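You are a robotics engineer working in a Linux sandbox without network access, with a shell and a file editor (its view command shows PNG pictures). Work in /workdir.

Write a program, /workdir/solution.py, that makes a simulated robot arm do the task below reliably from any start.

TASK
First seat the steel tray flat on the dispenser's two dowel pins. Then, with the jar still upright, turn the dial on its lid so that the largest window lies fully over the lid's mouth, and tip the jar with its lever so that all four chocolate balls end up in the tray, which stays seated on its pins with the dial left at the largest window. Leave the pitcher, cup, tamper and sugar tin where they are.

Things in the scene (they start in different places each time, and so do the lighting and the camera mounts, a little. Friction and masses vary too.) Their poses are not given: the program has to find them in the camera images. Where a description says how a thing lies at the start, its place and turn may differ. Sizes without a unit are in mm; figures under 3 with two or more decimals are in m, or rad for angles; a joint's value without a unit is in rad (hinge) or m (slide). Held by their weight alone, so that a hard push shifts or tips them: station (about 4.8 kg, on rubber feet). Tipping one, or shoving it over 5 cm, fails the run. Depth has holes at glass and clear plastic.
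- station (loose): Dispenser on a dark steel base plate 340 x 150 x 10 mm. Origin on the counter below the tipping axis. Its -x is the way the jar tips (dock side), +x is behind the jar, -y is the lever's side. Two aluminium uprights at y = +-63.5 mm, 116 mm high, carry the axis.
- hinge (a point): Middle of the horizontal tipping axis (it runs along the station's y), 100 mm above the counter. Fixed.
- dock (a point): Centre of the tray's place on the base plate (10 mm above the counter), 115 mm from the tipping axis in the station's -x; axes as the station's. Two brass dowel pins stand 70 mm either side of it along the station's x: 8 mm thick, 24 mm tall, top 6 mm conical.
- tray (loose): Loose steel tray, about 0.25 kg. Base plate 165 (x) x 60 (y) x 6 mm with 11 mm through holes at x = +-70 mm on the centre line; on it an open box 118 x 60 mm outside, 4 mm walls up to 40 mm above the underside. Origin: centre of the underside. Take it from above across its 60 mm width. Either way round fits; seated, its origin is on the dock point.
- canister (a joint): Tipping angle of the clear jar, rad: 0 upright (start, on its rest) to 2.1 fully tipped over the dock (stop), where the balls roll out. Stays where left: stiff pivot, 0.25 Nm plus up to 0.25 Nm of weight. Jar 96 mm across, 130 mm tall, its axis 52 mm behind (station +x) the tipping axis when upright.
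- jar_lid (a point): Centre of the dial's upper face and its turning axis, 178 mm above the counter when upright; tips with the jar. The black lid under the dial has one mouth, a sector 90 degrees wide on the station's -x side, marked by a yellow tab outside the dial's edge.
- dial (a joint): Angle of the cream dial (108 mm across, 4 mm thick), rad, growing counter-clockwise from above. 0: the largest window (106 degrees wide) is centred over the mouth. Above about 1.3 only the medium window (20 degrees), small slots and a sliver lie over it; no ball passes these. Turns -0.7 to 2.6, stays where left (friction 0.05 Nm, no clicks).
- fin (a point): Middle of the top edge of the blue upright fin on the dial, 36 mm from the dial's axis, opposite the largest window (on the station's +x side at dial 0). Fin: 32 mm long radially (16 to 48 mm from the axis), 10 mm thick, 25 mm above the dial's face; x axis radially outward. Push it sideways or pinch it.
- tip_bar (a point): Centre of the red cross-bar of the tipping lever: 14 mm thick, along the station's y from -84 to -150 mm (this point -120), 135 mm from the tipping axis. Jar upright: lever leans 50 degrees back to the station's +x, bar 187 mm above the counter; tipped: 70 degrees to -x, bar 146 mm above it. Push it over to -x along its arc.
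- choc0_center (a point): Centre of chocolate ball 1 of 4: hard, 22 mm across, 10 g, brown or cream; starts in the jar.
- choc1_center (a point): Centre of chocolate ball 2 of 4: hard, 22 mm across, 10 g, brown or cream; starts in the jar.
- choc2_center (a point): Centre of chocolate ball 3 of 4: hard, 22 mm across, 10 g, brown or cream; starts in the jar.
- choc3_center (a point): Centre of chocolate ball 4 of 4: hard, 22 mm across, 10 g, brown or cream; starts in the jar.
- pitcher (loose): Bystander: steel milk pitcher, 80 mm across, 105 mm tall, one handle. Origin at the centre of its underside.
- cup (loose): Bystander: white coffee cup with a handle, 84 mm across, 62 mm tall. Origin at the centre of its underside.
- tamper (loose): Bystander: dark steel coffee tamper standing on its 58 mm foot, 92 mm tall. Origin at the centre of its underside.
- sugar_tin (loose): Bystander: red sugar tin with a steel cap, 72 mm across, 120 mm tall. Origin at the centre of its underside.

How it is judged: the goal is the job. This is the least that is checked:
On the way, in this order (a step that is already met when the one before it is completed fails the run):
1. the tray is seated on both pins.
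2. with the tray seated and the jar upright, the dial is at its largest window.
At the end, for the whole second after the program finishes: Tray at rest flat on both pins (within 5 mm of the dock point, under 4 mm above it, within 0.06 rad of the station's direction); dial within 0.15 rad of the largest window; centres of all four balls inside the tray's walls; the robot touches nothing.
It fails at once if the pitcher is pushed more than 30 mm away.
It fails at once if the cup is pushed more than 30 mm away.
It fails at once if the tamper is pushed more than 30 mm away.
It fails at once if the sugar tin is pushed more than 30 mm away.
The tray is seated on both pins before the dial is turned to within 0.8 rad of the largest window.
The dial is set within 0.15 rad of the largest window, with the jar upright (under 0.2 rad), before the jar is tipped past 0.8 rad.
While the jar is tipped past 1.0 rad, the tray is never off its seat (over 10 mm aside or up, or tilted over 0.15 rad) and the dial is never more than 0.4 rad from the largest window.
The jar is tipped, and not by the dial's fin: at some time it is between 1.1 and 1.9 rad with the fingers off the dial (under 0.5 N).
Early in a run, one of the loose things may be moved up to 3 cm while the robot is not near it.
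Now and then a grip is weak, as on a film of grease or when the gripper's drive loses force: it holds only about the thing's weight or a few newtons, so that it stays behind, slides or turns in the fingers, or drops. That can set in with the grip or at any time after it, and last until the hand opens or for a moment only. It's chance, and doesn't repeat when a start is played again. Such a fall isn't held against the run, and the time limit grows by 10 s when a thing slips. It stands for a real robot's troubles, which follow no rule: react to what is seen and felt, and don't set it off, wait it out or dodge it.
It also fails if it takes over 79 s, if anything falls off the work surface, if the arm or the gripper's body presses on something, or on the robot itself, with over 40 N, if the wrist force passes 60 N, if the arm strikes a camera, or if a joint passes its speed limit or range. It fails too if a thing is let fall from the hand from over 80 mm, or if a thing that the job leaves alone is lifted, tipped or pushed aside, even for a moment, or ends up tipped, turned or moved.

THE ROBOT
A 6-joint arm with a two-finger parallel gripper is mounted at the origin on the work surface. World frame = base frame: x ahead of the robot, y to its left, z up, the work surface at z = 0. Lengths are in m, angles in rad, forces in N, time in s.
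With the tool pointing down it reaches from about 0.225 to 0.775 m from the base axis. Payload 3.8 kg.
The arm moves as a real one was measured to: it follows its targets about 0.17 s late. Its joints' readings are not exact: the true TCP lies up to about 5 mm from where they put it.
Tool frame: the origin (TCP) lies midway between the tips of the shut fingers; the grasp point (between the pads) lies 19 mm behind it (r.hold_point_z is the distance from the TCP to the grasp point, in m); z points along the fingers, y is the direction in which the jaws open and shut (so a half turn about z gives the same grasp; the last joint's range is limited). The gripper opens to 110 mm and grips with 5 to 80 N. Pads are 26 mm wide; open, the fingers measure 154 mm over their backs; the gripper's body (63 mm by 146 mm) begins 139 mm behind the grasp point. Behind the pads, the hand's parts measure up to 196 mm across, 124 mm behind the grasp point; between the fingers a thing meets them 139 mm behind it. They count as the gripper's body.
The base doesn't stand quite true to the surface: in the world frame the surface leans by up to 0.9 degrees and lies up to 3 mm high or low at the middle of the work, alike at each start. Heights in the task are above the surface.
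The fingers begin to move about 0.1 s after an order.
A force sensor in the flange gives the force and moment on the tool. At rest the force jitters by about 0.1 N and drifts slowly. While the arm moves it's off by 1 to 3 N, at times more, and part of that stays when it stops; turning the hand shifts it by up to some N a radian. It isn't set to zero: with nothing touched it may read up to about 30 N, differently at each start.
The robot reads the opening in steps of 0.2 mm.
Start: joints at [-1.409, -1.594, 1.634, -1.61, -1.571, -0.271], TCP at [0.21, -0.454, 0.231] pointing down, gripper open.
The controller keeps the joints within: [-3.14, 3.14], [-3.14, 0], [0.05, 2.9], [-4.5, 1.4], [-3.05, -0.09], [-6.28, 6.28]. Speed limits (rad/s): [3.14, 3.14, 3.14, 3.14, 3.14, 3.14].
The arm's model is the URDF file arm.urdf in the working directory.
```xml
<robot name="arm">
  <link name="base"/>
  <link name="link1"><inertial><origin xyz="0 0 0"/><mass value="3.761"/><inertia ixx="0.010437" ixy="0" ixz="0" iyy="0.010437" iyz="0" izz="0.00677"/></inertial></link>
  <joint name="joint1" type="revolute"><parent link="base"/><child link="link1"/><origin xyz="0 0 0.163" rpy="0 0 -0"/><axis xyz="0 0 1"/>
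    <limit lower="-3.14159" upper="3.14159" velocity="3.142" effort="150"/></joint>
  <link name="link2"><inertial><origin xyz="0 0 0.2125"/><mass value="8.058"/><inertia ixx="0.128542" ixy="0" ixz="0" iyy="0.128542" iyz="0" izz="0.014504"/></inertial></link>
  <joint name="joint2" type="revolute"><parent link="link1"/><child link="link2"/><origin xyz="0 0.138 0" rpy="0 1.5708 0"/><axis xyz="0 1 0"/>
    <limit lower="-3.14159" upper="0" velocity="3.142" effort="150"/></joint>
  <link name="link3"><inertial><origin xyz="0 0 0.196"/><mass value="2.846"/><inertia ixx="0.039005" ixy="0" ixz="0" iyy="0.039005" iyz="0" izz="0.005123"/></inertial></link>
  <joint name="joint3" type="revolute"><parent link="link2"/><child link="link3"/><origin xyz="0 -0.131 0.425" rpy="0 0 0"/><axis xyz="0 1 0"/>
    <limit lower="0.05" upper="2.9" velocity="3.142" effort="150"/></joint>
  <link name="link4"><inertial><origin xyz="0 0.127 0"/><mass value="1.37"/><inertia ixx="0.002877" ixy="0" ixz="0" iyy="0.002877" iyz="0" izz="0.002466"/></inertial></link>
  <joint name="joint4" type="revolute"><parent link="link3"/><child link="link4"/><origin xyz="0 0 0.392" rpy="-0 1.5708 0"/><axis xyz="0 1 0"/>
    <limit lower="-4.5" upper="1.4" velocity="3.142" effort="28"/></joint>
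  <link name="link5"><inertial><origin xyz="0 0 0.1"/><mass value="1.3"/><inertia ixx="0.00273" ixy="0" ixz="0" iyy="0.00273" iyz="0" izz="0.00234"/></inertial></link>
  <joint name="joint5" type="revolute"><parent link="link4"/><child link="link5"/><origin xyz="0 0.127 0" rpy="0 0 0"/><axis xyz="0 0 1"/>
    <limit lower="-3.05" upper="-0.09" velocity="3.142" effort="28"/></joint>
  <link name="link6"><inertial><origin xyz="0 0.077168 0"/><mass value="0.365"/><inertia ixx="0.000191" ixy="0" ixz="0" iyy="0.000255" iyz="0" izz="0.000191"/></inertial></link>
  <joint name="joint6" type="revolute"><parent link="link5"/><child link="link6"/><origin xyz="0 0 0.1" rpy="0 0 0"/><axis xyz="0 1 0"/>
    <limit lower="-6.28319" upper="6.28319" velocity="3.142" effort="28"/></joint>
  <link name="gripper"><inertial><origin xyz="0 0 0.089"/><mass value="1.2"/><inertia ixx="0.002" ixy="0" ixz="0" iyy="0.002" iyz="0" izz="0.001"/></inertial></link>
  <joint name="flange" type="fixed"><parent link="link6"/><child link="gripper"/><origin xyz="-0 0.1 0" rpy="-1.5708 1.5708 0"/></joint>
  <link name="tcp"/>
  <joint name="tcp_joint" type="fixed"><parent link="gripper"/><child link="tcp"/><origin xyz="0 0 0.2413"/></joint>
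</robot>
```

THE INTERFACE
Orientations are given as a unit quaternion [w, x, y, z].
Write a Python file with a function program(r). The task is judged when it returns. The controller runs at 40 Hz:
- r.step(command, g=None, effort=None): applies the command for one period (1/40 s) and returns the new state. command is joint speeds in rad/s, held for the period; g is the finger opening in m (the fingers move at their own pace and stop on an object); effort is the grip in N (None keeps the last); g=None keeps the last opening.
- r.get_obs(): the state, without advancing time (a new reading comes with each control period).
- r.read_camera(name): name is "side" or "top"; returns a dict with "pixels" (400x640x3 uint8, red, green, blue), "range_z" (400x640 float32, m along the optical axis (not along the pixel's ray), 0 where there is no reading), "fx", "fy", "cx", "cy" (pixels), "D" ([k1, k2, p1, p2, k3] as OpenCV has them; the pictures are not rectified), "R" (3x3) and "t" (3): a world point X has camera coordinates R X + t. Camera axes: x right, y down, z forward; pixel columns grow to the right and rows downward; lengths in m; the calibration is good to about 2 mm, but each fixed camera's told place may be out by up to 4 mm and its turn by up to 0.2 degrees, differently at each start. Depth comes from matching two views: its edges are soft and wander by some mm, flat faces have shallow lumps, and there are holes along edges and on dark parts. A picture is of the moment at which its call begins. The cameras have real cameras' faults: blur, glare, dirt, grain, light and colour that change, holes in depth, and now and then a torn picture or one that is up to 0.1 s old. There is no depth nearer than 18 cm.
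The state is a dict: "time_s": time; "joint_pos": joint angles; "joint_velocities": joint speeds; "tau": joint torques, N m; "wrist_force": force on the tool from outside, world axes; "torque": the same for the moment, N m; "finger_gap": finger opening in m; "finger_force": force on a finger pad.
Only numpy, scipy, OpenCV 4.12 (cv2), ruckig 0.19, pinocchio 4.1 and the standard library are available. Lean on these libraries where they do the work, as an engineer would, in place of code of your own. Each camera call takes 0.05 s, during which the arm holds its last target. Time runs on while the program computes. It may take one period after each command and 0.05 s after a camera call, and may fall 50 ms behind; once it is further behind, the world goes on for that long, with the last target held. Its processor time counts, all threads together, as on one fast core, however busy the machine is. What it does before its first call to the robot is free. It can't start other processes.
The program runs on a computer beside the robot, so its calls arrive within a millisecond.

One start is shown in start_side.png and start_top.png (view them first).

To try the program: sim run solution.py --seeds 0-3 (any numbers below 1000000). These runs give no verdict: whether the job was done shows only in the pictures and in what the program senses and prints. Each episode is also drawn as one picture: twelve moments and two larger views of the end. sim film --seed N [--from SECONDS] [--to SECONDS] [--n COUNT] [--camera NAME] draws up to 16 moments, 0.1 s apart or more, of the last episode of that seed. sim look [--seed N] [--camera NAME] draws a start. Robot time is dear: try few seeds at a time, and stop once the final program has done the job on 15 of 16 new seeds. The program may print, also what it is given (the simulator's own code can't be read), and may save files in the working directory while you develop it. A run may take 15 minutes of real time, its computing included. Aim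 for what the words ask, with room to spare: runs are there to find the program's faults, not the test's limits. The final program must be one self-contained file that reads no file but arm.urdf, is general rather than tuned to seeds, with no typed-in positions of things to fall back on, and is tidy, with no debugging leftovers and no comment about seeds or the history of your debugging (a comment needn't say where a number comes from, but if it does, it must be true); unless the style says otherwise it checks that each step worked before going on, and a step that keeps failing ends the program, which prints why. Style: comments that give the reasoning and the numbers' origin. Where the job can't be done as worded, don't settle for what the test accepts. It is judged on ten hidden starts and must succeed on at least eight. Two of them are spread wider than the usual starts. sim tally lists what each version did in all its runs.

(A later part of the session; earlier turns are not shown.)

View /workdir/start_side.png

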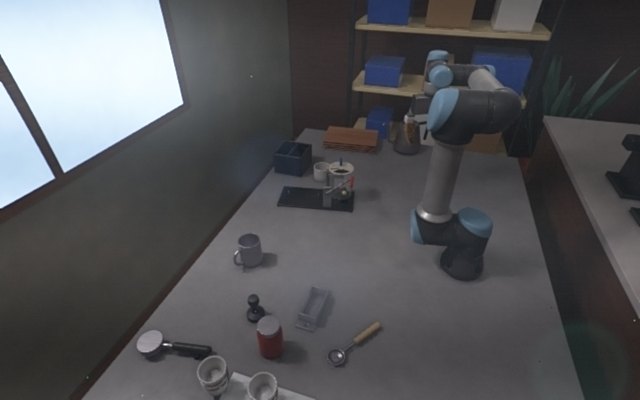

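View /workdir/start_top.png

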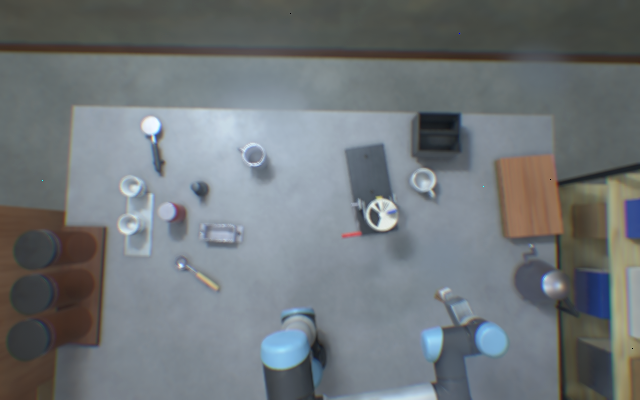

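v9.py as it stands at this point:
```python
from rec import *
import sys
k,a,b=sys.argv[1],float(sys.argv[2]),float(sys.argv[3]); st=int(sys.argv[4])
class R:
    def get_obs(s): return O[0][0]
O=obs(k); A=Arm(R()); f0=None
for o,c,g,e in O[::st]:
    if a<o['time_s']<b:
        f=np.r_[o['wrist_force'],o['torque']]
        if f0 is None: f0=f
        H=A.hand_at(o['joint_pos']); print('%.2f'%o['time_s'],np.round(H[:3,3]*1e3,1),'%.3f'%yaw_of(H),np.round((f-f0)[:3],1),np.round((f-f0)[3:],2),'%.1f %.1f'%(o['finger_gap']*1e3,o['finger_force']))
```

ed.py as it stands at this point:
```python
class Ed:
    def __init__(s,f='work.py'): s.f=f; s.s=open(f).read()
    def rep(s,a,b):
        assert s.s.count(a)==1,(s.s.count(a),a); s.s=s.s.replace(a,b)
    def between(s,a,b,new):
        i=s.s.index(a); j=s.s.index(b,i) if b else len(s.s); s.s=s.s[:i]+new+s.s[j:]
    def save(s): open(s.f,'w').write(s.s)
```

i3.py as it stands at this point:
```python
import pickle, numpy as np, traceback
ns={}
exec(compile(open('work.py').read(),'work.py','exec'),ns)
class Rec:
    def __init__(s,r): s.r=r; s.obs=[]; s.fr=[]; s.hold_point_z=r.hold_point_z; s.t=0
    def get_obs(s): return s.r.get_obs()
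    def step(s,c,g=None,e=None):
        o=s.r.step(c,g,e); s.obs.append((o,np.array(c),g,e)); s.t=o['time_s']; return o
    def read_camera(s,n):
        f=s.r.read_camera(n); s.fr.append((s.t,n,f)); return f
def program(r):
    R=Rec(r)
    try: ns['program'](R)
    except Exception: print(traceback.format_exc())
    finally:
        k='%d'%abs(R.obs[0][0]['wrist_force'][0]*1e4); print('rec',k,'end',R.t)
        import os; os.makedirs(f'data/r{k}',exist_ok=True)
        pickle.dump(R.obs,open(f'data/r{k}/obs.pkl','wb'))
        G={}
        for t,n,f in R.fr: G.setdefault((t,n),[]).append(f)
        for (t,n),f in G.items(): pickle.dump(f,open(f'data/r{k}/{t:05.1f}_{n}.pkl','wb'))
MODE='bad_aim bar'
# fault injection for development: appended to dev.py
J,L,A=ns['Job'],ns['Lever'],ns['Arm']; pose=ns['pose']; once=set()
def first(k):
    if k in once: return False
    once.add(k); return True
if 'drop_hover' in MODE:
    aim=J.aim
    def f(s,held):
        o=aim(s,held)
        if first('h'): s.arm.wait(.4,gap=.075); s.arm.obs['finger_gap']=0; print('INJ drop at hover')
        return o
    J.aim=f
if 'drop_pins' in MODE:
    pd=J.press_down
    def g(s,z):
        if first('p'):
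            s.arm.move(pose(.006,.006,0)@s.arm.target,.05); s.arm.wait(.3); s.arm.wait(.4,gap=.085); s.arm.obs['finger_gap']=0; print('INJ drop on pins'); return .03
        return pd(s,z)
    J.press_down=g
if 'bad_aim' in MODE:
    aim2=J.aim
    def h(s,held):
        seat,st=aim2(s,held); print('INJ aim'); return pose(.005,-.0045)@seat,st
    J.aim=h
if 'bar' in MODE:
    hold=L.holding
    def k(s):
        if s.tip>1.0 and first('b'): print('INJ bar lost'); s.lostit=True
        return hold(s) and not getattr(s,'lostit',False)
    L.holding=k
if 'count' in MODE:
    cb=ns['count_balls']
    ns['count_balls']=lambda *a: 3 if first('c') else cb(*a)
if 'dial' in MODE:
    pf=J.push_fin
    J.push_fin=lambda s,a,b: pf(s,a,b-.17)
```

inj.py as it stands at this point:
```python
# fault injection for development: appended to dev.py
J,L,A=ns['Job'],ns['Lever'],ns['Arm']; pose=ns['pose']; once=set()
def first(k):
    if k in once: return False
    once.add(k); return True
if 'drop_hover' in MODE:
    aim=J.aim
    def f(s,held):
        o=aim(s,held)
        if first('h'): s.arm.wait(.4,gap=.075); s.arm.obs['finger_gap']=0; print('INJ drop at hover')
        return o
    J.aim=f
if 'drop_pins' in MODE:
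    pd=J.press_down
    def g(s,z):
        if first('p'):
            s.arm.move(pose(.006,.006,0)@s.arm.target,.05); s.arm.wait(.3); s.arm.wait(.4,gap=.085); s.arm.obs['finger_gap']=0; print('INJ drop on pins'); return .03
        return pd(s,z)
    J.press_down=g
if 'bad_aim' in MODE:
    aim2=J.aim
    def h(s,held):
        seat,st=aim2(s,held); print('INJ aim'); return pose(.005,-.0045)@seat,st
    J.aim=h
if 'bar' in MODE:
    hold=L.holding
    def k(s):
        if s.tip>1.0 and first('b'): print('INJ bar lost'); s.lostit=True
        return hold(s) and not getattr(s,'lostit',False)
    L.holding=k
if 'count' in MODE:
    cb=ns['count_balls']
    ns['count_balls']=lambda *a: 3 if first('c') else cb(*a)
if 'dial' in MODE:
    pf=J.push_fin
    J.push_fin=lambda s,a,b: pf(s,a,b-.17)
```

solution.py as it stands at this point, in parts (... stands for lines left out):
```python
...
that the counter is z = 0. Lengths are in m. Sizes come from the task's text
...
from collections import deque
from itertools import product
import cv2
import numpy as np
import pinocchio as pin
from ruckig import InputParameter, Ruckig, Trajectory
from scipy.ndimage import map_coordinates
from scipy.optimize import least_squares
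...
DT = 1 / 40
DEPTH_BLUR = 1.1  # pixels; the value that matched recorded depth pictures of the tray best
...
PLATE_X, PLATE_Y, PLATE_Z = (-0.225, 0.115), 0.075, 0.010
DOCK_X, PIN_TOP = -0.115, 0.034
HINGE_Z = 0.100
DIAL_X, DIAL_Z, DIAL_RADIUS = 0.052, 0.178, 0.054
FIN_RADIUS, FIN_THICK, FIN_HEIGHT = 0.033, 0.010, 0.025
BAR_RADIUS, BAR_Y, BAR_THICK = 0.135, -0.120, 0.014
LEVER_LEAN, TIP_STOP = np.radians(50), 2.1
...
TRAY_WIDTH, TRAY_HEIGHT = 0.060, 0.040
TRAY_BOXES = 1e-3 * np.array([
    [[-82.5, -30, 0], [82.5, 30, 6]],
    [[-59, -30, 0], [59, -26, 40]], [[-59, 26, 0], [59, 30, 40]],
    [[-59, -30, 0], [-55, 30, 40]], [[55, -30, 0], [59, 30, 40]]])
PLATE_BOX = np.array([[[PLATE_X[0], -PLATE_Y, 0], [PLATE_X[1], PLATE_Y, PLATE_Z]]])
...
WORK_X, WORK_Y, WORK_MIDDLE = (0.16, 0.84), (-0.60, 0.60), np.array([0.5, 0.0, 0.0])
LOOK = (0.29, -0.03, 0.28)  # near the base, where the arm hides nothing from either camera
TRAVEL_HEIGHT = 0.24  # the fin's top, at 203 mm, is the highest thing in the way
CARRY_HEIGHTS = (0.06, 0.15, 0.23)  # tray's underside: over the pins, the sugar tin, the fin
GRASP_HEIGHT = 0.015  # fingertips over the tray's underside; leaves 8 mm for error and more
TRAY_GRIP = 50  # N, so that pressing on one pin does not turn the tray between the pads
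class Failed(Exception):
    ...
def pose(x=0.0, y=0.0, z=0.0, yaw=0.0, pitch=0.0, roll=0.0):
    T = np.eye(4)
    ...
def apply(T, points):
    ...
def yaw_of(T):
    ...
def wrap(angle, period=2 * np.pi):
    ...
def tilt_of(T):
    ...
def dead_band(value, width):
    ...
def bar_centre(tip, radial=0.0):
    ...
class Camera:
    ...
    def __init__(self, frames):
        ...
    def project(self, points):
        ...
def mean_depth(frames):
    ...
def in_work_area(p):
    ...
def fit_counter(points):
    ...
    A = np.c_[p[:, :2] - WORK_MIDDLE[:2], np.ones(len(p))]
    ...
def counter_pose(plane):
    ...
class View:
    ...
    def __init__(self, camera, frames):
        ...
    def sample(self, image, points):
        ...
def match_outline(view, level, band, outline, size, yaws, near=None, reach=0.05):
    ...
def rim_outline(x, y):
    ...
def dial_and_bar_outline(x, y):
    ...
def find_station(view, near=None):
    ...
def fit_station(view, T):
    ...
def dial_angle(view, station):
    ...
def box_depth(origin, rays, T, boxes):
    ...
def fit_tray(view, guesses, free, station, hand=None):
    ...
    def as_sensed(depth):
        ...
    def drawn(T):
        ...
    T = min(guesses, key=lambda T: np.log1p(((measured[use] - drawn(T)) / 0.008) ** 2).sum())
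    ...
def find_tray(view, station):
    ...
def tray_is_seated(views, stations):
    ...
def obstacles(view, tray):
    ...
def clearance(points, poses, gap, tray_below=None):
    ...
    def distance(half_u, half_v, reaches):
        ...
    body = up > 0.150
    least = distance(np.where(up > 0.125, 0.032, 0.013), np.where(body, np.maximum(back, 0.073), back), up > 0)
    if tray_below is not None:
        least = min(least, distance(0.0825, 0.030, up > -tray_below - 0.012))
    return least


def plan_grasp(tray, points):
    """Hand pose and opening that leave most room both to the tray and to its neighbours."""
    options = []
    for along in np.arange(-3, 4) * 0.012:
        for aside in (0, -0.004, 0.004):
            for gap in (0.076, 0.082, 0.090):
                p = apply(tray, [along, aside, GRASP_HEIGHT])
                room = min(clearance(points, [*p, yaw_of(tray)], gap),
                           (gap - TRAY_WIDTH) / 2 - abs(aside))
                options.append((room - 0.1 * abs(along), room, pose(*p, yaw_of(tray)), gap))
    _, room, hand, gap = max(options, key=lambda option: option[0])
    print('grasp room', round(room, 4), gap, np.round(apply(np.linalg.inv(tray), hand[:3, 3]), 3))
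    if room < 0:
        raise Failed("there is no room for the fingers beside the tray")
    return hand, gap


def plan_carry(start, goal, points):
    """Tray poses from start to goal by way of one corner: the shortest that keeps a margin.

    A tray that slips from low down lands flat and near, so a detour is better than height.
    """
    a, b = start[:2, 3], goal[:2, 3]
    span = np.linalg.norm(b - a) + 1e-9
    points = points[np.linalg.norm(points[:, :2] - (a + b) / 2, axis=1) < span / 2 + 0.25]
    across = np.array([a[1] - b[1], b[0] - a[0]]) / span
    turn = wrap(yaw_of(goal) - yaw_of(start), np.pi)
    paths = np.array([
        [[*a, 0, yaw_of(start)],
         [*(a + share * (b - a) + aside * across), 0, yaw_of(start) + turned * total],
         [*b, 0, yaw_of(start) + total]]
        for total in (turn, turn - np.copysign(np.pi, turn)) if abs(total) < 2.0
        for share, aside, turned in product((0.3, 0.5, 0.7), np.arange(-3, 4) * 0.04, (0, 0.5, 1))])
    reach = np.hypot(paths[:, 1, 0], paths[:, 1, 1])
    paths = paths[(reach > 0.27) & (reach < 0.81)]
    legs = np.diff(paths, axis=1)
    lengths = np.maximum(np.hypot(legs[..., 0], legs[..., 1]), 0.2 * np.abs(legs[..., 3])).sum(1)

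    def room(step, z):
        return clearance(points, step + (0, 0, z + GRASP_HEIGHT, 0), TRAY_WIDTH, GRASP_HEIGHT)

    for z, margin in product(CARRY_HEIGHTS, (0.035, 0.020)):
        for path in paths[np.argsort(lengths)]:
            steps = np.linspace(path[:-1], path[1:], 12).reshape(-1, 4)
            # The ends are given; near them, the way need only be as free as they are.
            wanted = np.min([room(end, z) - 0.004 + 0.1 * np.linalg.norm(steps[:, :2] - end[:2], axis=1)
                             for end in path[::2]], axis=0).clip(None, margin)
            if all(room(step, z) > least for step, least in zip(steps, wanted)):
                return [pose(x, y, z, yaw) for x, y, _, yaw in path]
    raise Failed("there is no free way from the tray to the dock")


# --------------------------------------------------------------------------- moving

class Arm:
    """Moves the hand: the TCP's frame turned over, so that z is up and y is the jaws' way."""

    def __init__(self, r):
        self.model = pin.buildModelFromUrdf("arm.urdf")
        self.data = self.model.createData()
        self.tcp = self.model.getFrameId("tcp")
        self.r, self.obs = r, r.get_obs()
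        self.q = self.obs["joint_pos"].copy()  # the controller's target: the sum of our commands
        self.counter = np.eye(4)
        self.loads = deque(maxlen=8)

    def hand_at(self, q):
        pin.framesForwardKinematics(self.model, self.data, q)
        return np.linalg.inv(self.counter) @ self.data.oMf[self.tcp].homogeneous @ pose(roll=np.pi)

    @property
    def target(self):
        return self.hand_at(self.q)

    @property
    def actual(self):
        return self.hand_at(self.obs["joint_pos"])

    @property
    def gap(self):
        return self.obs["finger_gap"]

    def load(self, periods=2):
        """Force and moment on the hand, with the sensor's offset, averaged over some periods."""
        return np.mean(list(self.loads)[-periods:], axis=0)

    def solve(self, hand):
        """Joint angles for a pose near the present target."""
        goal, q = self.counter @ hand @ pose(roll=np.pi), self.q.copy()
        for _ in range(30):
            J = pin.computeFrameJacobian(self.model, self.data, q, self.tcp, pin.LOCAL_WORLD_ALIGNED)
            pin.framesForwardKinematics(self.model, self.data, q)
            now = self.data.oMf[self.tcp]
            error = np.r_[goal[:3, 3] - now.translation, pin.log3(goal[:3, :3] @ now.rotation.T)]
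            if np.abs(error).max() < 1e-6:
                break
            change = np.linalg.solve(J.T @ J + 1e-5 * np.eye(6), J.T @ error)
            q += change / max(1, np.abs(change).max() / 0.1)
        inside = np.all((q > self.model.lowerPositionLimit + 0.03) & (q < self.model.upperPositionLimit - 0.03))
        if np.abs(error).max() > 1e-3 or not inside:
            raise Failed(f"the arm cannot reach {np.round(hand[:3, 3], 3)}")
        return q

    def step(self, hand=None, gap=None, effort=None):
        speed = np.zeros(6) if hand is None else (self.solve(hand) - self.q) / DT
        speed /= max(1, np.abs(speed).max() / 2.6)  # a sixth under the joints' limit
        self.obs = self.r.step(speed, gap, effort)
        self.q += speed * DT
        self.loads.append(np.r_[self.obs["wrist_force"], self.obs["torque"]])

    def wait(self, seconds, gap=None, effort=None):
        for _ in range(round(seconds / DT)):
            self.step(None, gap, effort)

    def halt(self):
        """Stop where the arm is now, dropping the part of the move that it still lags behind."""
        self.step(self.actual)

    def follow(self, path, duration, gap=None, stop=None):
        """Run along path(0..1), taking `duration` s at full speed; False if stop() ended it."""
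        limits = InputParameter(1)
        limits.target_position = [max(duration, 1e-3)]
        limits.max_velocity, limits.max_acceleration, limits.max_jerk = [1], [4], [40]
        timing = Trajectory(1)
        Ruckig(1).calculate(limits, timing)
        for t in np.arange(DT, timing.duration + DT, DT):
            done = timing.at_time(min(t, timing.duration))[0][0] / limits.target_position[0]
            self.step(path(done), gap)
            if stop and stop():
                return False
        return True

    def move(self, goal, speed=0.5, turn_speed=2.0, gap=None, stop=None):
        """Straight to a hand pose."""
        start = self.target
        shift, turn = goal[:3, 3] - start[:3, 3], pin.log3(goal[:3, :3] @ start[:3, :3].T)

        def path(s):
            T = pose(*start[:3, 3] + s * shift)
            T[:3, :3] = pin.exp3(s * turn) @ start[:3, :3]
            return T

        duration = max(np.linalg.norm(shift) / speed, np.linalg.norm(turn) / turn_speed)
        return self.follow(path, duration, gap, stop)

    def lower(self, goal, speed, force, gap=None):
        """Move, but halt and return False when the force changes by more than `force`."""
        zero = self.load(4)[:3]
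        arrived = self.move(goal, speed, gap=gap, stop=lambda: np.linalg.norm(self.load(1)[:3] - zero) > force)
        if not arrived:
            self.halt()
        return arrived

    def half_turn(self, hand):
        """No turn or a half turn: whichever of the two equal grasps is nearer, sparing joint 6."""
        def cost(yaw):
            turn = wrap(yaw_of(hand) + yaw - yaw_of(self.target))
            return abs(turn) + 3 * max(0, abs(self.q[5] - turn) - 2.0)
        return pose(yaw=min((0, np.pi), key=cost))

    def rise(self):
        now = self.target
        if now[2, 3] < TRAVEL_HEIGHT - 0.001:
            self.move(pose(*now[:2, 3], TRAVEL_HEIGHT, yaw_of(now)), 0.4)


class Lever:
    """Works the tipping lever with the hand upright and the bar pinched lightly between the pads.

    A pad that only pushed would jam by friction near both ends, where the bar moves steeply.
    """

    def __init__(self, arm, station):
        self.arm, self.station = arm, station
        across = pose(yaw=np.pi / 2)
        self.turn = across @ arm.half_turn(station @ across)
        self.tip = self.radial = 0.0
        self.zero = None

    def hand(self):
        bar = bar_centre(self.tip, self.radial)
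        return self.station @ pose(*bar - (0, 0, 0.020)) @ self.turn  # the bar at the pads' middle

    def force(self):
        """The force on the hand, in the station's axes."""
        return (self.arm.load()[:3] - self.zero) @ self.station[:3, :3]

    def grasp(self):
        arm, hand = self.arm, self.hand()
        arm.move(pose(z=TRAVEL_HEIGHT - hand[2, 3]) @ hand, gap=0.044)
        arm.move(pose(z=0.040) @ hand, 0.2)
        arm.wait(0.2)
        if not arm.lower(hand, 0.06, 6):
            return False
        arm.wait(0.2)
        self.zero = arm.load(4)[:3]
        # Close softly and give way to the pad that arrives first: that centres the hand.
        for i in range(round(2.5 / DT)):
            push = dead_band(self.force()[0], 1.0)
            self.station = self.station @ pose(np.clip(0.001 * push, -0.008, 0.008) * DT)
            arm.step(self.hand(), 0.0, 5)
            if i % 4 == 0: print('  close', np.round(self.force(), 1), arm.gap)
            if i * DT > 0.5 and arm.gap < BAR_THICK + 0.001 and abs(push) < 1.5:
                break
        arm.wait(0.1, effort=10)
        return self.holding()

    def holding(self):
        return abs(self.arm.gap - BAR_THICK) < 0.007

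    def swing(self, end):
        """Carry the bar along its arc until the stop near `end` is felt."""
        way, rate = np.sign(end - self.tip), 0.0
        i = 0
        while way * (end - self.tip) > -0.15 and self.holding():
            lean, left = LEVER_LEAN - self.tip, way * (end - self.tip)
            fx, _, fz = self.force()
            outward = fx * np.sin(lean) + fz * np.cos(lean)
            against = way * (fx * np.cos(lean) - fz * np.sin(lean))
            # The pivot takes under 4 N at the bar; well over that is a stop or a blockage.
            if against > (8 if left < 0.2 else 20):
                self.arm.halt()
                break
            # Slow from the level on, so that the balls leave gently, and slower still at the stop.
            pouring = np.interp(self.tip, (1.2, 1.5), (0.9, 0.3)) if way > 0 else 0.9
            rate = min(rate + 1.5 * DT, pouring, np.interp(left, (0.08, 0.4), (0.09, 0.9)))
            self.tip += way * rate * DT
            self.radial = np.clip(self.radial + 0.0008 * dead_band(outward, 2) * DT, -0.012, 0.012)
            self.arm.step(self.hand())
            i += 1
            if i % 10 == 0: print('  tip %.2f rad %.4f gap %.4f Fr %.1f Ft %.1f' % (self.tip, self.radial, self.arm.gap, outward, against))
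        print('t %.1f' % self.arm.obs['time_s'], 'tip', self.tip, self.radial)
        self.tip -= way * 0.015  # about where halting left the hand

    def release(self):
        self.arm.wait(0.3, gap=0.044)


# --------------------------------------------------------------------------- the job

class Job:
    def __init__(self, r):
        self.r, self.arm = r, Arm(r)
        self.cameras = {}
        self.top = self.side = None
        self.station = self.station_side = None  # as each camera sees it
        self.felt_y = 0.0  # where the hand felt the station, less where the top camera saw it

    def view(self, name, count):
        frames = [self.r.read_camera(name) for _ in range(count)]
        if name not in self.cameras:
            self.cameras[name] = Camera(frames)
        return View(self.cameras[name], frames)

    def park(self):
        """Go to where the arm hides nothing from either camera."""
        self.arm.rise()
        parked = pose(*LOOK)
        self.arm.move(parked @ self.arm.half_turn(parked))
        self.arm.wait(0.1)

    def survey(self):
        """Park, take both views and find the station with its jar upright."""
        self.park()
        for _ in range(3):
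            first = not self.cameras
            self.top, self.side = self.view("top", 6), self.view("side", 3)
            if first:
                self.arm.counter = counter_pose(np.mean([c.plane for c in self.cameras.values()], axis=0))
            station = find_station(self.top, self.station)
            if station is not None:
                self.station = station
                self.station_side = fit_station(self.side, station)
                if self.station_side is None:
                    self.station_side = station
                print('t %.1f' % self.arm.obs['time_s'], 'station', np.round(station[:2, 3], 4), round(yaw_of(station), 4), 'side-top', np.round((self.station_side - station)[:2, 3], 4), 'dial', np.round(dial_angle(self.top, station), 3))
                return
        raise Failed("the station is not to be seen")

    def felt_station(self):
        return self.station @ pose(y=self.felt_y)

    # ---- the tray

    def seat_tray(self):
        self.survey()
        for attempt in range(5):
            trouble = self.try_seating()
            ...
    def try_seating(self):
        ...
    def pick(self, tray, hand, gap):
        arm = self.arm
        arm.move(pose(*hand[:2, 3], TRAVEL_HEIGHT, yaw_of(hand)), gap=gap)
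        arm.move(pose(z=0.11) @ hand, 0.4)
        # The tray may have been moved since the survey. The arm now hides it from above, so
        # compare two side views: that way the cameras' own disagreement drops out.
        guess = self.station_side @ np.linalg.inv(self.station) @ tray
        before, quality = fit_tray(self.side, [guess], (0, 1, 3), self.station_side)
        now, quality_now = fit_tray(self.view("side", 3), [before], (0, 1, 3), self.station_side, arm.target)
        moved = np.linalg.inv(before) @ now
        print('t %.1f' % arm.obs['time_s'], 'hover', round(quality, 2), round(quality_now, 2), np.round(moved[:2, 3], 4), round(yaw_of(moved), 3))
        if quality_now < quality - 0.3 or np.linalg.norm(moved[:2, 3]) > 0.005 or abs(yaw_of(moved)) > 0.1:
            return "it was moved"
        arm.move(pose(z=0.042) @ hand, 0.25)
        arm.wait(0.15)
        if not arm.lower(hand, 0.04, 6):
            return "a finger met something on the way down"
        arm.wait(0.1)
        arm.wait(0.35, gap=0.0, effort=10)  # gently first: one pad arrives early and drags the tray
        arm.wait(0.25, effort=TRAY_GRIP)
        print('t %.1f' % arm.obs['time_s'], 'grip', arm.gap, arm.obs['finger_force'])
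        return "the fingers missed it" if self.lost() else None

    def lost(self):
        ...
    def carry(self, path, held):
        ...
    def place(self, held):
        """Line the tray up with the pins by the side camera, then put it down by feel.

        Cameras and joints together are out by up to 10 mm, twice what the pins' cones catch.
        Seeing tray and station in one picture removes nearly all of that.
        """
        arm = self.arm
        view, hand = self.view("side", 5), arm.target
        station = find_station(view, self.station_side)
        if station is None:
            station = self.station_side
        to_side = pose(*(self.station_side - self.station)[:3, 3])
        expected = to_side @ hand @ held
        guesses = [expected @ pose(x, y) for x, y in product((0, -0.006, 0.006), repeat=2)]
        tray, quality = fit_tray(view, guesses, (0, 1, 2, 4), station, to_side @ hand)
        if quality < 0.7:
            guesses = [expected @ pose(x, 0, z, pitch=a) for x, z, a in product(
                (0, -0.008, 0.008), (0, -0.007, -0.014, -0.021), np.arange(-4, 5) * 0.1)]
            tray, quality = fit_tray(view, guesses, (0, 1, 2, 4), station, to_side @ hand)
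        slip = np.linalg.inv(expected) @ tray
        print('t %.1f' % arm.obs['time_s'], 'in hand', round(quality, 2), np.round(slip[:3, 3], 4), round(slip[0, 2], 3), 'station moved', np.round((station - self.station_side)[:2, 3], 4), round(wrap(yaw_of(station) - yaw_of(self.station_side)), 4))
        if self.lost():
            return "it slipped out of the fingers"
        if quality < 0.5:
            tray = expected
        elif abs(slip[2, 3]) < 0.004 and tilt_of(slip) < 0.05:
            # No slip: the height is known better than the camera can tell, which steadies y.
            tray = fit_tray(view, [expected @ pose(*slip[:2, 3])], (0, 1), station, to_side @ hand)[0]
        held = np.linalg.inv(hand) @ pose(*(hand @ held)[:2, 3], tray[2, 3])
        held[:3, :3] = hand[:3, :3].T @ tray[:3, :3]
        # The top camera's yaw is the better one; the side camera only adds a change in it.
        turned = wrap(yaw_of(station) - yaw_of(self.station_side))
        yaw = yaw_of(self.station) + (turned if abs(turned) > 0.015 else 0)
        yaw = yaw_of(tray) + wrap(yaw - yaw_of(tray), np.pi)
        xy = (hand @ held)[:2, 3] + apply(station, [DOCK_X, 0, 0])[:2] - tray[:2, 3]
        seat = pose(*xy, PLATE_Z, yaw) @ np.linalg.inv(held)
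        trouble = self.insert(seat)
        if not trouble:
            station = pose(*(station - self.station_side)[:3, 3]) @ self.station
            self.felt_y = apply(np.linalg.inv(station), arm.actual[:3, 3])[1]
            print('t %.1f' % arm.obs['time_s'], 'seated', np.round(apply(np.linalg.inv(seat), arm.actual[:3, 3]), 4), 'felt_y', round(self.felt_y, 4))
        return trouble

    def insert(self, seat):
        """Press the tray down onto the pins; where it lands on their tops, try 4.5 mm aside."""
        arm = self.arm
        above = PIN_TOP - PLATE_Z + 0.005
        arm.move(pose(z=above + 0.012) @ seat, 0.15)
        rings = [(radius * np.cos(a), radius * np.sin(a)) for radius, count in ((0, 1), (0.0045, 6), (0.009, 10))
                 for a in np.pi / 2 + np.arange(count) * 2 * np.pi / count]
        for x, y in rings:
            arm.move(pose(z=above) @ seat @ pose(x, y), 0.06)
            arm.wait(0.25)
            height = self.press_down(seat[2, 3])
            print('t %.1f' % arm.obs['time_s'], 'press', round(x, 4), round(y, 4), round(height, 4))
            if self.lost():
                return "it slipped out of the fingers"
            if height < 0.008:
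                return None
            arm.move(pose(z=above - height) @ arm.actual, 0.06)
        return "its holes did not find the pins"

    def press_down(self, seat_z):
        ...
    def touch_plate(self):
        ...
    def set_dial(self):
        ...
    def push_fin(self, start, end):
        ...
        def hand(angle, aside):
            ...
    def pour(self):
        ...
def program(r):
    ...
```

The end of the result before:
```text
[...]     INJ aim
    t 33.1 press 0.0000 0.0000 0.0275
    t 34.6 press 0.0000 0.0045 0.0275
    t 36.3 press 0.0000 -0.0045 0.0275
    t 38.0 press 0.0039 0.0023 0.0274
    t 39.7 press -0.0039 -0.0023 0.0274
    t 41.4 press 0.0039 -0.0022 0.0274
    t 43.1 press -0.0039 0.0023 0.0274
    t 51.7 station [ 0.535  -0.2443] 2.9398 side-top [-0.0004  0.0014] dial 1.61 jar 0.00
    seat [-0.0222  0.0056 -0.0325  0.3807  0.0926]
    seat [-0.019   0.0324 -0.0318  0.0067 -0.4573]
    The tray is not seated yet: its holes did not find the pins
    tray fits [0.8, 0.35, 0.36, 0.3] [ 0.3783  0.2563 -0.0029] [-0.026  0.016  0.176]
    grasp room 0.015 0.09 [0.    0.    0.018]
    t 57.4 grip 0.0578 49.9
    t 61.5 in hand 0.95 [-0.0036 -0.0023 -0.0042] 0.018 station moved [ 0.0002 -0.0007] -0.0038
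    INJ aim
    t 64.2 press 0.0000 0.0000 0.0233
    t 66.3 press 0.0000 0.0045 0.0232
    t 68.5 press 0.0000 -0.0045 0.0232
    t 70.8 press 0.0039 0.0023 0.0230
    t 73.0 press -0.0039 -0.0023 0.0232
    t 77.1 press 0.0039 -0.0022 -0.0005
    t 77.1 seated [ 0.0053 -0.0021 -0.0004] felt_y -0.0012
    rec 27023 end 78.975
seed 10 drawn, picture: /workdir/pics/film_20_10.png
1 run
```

```bash
cd /workdir; python3 v9.py 418 12.0 15 3; python3 - <<'E'
from ed import Ed
e=Ed()
e.rep("""        elif abs(slip[2, 3]) < 0.004 and tilt_of(slip) < 0.06:
            # No slip: height and tilt are known better than the camera can tell, which steadies y.
            tray = fit([slip[:2, 3]], (0, 1))[0]
        # The top camera's yaw is the better one; the side camera only adds a real change in it.
        turned = wrap(yaw_of(station) - yaw_of(self.station_side))
        yaw = yaw_of(self.station) + (turned if abs(turned) > 0.015 else 0)
""","""        elif tilt_of(slip) < 0.05:  # within the fit's scatter, so take the tray as still level
            tray = fit([slip[:3, 3]], (0, 1, 2))[0]
        # The survey's yaw is the better one; this view only adds a real change in it.
        turned = wrap(yaw_of(station) - yaw_of(self.station_side))
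        yaw = self.station_yaw() + (turned if abs(turned) > 0.015 else 0)
""")
e.rep("""        return back @ dock @ np.linalg.inv(tray) @ seen_hand, pose(*(back @ station)[:3, 3], yaw)""",
"""        return back @ dock @ np.linalg.inv(tray) @ seen_hand, pose(*(back @ dock)[:3, 3], yaw)""")
e.rep("as it now lies in the hand, and the station's pose.","as it now lies in the hand, and the dock's pose.")
e.rep("seat, station = self.aim(held)","seat, dock = self.aim(held)")
e.rep("apply(np.linalg.inv(station), arm.actual[:3, 3])[1]\n","apply(np.linalg.inv(dock), arm.actual[:3, 3])[1]\n")
e.between("    def felt_station","    # ---- the tray",'''    def station_yaw(self):
        """The mean of both cameras' yaws, which differ by up to 0.015 rad."""
        return yaw_of(self.station) + wrap(yaw_of(self.station_side) - yaw_of(self.station)) / 2

    def felt_station(self):
        """The station where the hand finds it: the pins have shown how far aside that is."""
        dock = pose(*apply(self.station, [DOCK_X, 0, 0]), self.station_yaw())
        return dock @ pose(-DOCK_X, self.felt_y)

    def to_side(self):
        """From where the top camera puts a thing near the dock to where the side camera does."""
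        return pose(*apply(self.station_side - self.station, [DOCK_X, 0, 0]))

''')
e.rep("""        for _ in range(2):
            arm.move(waiting, 0.15)""","""        for radius in (0.004, 0.007):
            arm.move(waiting, 0.15)""")
e.rep("self.insert(seat)","self.insert(seat, radius)")
e.rep('''    def insert(self, seat):
        """Press the tray down onto the pins; where it lands on their tops, try 4.5 mm aside."""''','''    def insert(self, seat, radius):
        """Press the tray down onto the pins; if it lands on their tops, try a ring of spots."""''')
e.rep("""        # The cones catch about 4 mm, so a ring of six at 4.5 mm covers errors up to 7 mm.
        ring = [(0.0045 * np.sin(a), 0.0045 * np.cos(a)) for a in np.radians((0, 180, 60, 240, 120, 300))]""",
"""        # Sideways first: that is along the side camera's line of sight, where it is least sure.
        ring = [(radius * np.sin(a), radius * np.cos(a)) for a in np.radians((0, 180, 60, 240, 120, 300))]""")
e.between("def plan_grasp","def plan_carry",'''def plan_grasp(tray, points):
    """Hand pose and opening that leave most room both to the tray and to its neighbours."""
    # A tray that fell on the pins leans on them. The hand then leans with it and takes it
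    # higher up, so that the lower finger clears the plate.
    leaning = tilt_of(tray) > 0.15
    frame = tray if leaning else pose(*tray[:3, 3], yaw_of(tray))
    height = GRASP_HEIGHT + 0.007 * leaning
    points = apply(np.linalg.inv(frame), points)
    options = []
    gaps = (0.078,) if leaning else (0.076, 0.082, 0.090)
    for along, aside, gap in product(np.arange(-3, 4) * 0.012, (0, -0.004, 0.004), gaps):
        room = min(clearance(points, [along, aside, height, 0], gap), (gap - TRAY_WIDTH) / 2 - abs(aside))
        options.append((room - 0.1 * abs(along), room, frame @ pose(along, aside, height), gap))
    _, room, hand, gap = max(options, key=lambda option: option[0])
    dbg('grasp room', round(room, 4), gap, np.round(apply(np.linalg.inv(tray), hand[:3, 3]), 3))
    if room < 0:
        raise Failed("there is no room for the fingers beside the tray")
    return hand, gap


''')
e.rep("arm.move(pose(z=0.11) @ hand, 0.4)","arm.move(hand @ pose(z=0.11), 0.4)")
e.rep("arm.move(pose(z=0.040) @ hand, 0.25)","arm.move(hand @ pose(z=0.040), 0.25)")
e.rep("self.move(pose(z=0.06) @ now, 0.3)","self.move(now @ pose(z=0.06), 0.3)")
e.rep("""            if arm.obs["finger_force"] > 0.6 * TRAY_GRIP:""","""            # The pads give 2 to 3 mm under a full grip; a wider gap means a weak or wedged one.
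            if arm.obs["finger_force"] > 0.6 * TRAY_GRIP and arm.gap < TRAY_WIDTH:""")
e.rep("""            trouble = self.carry(way) or""","""            if tilt_of(hand) > 0.1:  # lift it off the pins before levelling it
                way.insert(0, pose(z=0.03) @ hand)
            trouble = self.carry(way) or""")
e.save()
E
sed -i "s/return pose(.005,-.0045)@seat/return pose(.004,-.004)@seat/" inj.py
mk(){ (cat dev.py; echo "MODE='$2'"; cat inj.py) > $1; }; mk i2.py drop_pins; mk i3.py "bad_aim bar"; sim run i2.py --seeds 9; sim run i3.py --seeds 10
```

```text
12.03 [482.4 276.4  23.1] -2.908 [0. 0. 0.] [0. 0. 0.] 87.0 0.0
12.11 [482.4 276.4  22.9] -2.908 [-0.2 -0.   0. ] [0.01 0.02 0.01] 64.0 0.0
12.18 [482.4 276.4  22.8] -2.908 [-0.9  0.1  0.8] [ 0.08  0.18 -0.  ] 59.2 10.0
12.26 [482.4 276.4  22.8] -2.908 [-0.9 -0.3  1.6] [0.06 0.23 0.02] 59.2 10.0
12.33 [482.4 276.4  22.8] -2.908 [-1.   0.4  0.7] [ 0.11  0.13 -0.06] 59.2 11.8
12.41 [482.4 276.4  22.8] -2.908 [-1.1  0.1  1.2] [ 0.1   0.17 -0.07] 59.0 12.8
12.48 [482.4 276.4  22.8] -2.908 [-0.8 -0.2  1.1] [ 0.09  0.18 -0.05] 59.0 12.9
12.56 [482.4 276.4  22.8] -2.908 [-1.   0.2  1. ] [ 0.08  0.18 -0.06] 59.0 12.9
12.63 [482.4 276.5  22.8] -2.908 [-1.2  0.3  0.7] [ 0.08  0.18 -0.06] 59.0 12.9
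12.71 [482.4 276.4  22.8] -2.908 [-1.1  0.2  0.9] [ 0.08  0.17 -0.06] 59.0 12.9
12.78 [482.4 276.4  22.8] -2.908 [-0.2 -0.1  0. ] [-0.    0.02  0.02] 76.0 0.0
12.86 [482.4 276.4  22.8] -2.908 [-0.3 -0.4  0. ] [-0.01  0.03  0.01] 87.2 0.0
12.93 [482.4 276.4  22.8] -2.908 [-0.2  0.  -0.1] [-0.01  0.01  0.  ] 89.4 0.0
13.01 [482.4 276.4  22.8] -2.908 [-0.4 -0.5  0.2] [-0.   -0.   -0.01] 89.8 0.0
13.08 [482.4 276.4  22.8] -2.908 [-0.6 -0.5 -0.2] [-0.01  0.02 -0.  ] 73.0 0.0
13.16 [482.4 276.4  22.8] -2.908 [-0.3  0.3  0.1] [ 0.07  0.03 -0.01] 59.2 10.0
13.23 [482.4 276.4  22.8] -2.908 [-0.3  0.2 -0.2] [ 0.06  0.03 -0.01] 59.2 10.0
13.31 [482.4 276.4  22.8] -2.908 [-0.2  0.1  0.1] [ 0.05  0.02 -0.02] 59.2 10.0
13.38 [482.4 276.4  22.8] -2.908 [-0.3  0.3  0.1] [ 0.09  0.04 -0.03] 57.2 50.0
13.46 [482.4 276.4  22.8] -2.908 [-0.5  0.4 -0.1] [ 0.09  0.04 -0.04] 57.2 50.0
13.53 [482.4 276.4  22.8] -2.908 [-0.2  0.4 -0.1] [ 0.09  0.03 -0.05] 57.2 50.0
13.61 [482.4 276.4  22.8] -2.908 [-0.3  0.2 -0.2] [ 0.09  0.04 -0.04] 57.2 50.0
13.68 [482.4 276.4  22.8] -2.908 [-0.5  0.4 -0.1] [ 0.09  0.02 -0.04] 57.2 50.0
13.76 [482.3 276.4  22.8] -2.908 [-0.2 -0.1 -2.7] [-0.    0.01  0.  ] 57.2 50.0
13.83 [482.1 276.3  23.6] -2.908 [ 0.2  0.4 -3.5] [-0.01  0.01  0.02] 57.2 50.0
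13.91 [482.1 276.2  26.2] -2.908 [ 0.4  0.9 -3.7] [-0.01  0.02  0.02] 57.2 50.0
13.98 [482.2 276.2  31. ] -2.908 [ 0.1 -0.1 -4.1] [ 0.01  0.03 -0.01] 57.2 50.0
14.06 [482.3 276.2  37.8] -2.908 [-0.5  0.8 -4.1] [ 0.01  0.02 -0.  ] 57.2 50.0
14.13 [482.4 276.2  45.9] -2.908 [-0.8  0.3 -3.6] [-0.01  0.02  0.02] 57.2 50.0
14.21 [482.6 276.2  54.5] -2.908 [ 0.   0.5 -3.5] [-0.01  0.02  0.02] 57.2 50.0
14.28 [482.7 276.1  63.1] -2.908 [ 0.3  0.1 -2.4] [0.   0.01 0.01] 57.2 50.0
14.36 [482.8 276.1  70.6] -2.908 [ 0.2  1.  -2.6] [0.02 0.04 0.01] 57.2 50.0
14.43 [482.9 276.1  76.3] -2.908 [ 0.4  0.1 -2.3] [-0.    0.02  0.02] 58.4 19.8
14.51 [482.9 276.   79.8] -2.908 [-0.   0.5 -2.2] [0.02 0.04 0.  ] 55.4 18.1
14.58 [483.  276.   81.5] -2.908 [-0.1  0.8 -1. ] [0.02 0.05 0.02] 12.4 0.0
14.66 [483.2 275.7  82.3] -2.908 [ 0.   0.5 -0.9] [-0.02  0.03  0.02] 7.4 0.0
14.73 [483.4 275.5  82.5] -2.908 [ 0.   0.  -0.9] [-0.01  0.04  0.01] 30.2 0.0
14.81 [483.4 275.4  82.7] -2.908 [ 0.1  0.5 -1.3] [-0.02  0.03  0.02] 60.0 0.0
14.88 [483.4 275.4  82.7] -2.908 [ 0.   0.1 -1.4] [0.01 0.03 0.  ] 83.2 0.0
14.96 [483.4 275.4  82.9] -2.908 [ 0.   0.1 -1.8] [-0.01  0.02  0.  ] 88.6 0.0
seed 9: ran (70.49 s, 1.62 s of it while the program computed)
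  peaks (forces smoothed over 0.04 s; joint_speed as a share of its limit): {'wrist_N': 22.23, 'joint_speed': 0.74}
  printed:
    t 1.7 station [ 0.5482 -0.1085] -2.9996 side-top [-0.0022  0.0011] dial 1.68 jar 0.00
    tray fits [0.82] [ 0.5453  0.183  -0.0016] [0.    0.01  2.784]
    grasp room 0.015 0.09 [0.    0.    0.018]
    t 4.5 hover 0.90 0.84 [-0.0155 -0.0133] -0.032
    new pixels 0
    t 6.5 station [ 0.5481 -0.1089] -2.996 side-top [-0.0022  0.0015] dial 1.68 jar 0.00
    seat [-0.0115  0.0073 -0.0326  0.1426  0.2197]
    seat [-0.0165  0.0319 -0.034   0.0158  0.1869]
    The tray is not seated yet: something was moved
    tray fits [0.83] [ 0.5632  0.191  -0.0009] [0.012 0.019 2.803]
    grasp room 0.015 0.09 [-0.     0.     0.018]
    t 9.2 hover 0.88 0.87 [-0.0003  0.0005] -0.012
    new pixels 0
    t 12.4 grip 0.0578 50.0
    t 15.4 in hand 0.95 [ 0.0013  0.0013 -0.0016] -0.009 station moved [ 0.0003 -0.0006] -0.0018
    INJ drop on pins
    t 18.3 press 0.0000 0.0000 0.0300
    t 20.6 station [ 0.548  -0.1084] -3.0 side-top [-0.0018  0.0001] dial 1.69 jar 0.00
    seat [-0.0049 -0.0077  0.0169  0.103   0.3646]
    seat [-0.0056 -0.0133  0.01    0.0029  0.6681]
    The tray is not seated yet: it slipped out of the fingers
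    tray fits [0.46, 0.92, 0.92, 0.92] [ 0.6692 -0.0882  0.0315] [-0.8    0.01   0.142]
    grasp room 0.0023 0.078 [-0.024  0.     0.025]
    t 26.4 grip 0.0578 50.0
    t 29.1 in hand 0.94 [-0.0032  0.0012 -0.0017] 0.011 station moved [-0.      0.0005] -0.0015
    t 33.8 press 0.0000 0.0000 0.0005
    t 33.8 seated [ 0.0012 -0.0007  0.0005] felt_y 0.0005
    t 35.9 plate 0.0087
    t 38.0 station [ 0.5483 -0.1084] -2.9973 side-top [-0.0024  0.0007] dial 1.68 jar 0.00
    seat [-0.0023  0.0027  0.0016  0.0203  0.8084]
    seat [-0.0009 -0.0009  0.0012  0.0242  0.8992]
    t 45.4 station [ 0.5483 -0.1083] -2.9974 side-top [-0.0023  0.0007] dial 0.10 jar 0.00
    t 51.8 station [ 0.5482 -0.1084] -2.9982 side-top [-0.0022  0.0007] dial 0.00 jar 0.00
    seat [-0.0017  0.0015  0.0009  0.0159  0.8131]
    seat [-5.000e-04 -4.000e-04  1.400e-03  3.020e-02  9.018e-01]
    t 61.7 tip 2.057 radial 0.0036 0.0118
    t 66.4 tip 0.053 radial 0.0074 0.0118
    t 68.4 station [ 0.5479 -0.1083] -2.9978 side-top [-0.0019  0.0006] dial -0.01 jar 0.00
    balls [1.06 0.99 0.75 0.74]
    seat [-0.0024  0.0018  0.003   0.0368  0.7313]
    seat [-0.0011 -0.0011  0.0013  0.0098  0.8907]
    Done: the tray is seated, the dial is open and four balls are in the tray.
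    rec 42892 end 68.4083
seed 9 drawn, picture: /workdir/pics/film_21_9.png
1 run
seed 10: ran (70.33 s, 1.38 s of it while the program computed)
  peaks (forces smoothed over 0.04 s; joint_speed as a share of its limit): {'wrist_N': 15.07, 'joint_speed': 0.69}
  printed:
    t 1.7 station [ 0.535  -0.2441] 2.9383 side-top [-0.0005  0.0012] dial 1.61 jar 0.00
    tray fits [0.83, 0.32, 0.38, 0.28] [ 0.373   0.2774 -0.0025] [-0.014  0.019  0.162]
    grasp room 0.015 0.09 [0.    0.    0.018]
    t 4.7 hover 0.90 0.87 [ 0.004  -0.0209] -0.003
    new pixels 0
    t 6.7 station [ 0.5349 -0.244 ] 2.9383 side-top [-0.0004  0.0011] dial 1.62 jar 0.00
    seat [-0.0219  0.0067 -0.0328  0.4341  0.1331]
    seat [-0.0207  0.0345 -0.0341  0.0222 -0.6471]
    The tray is not seated yet: something was moved
    tray fits [0.8, 0.34, 0.4, 0.42] [ 0.3783  0.2574 -0.0023] [-0.011 -0.001  0.181]
    grasp room 0.015 0.09 [0.    0.    0.018]
    t 9.4 hover 0.90 0.88 [-0.0008  0.    ] -0.008
    new pixels 0
    t 12.7 grip 0.0578 50.0
    t 16.8 in hand 0.96 [-0.0041 -0.0019 -0.009 ] 0.002 station moved [ 0.     -0.0003] -0.0035
    INJ aim
    t 19.4 press 0.0000 0.0000 0.0240
    t 21.4 press 0.0000 0.0040 0.0239
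    t 23.5 press 0.0000 -0.0040 0.0240
    t 25.6 press 0.0035 0.0020 0.0239
    t 27.7 press -0.0035 -0.0020 0.0240
    t 32.3 press 0.0035 -0.0020 0.0003
    t 32.3 seated [ 0.0056 -0.0026  0.0003] felt_y -0.001
    t 34.8 plate 0.0043
    t 37.0 station [ 0.5349 -0.2439] 2.9391 side-top [-0.0003  0.001 ] dial 1.62 jar 0.00
    seat [-1.600e-03  1.500e-03 -2.000e-04  6.600e-03  8.051e-01]
    seat [-1.90e-03  6.00e-04  1.20e-03  1.50e-03  7.84e-01]
    t 44.5 station [ 0.5346 -0.2442] 2.9411 side-top [-0.      0.0012] dial 0.00 jar 0.00
    seat [-1.800e-03  1.200e-03  3.000e-04  1.060e-02  8.521e-01]
    seat [-1.400e-03  2.000e-04  1.500e-03  5.000e-04  7.707e-01]
    INJ bar lost
    t 50.5 tip 1.001 radial 0.0032 0.0114
    t 52.4 station [ 0.5344 -0.2443] 2.9424 side-top [0.0002 0.0012] dial 0.22 jar 0.95
    The bar was lost with the jar at 1.0 rad
    t 60.9 tip 2.122 radial 0.0000 0.0114
    t 66.3 tip -0.003 radial 0.0006 0.0114
    t 68.3 station [ 0.5348 -0.2439] 2.939 side-top [-0.0002  0.001 ] dial 0.02 jar 0.00
    balls [1.12 0.99 0.9  0.74]
    seat [-0.0008  0.0018  0.0028  0.0245  0.7881]
    seat [-2.000e-03  3.000e-04  2.200e-03  1.680e-02  7.844e-01]
    Done: the tray is seated, the dial is open and four balls are in the tray.
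    rec 27023 end 68.3167
seed 10 drawn, picture: /workdir/pics/film_22_10.png
1 run
```

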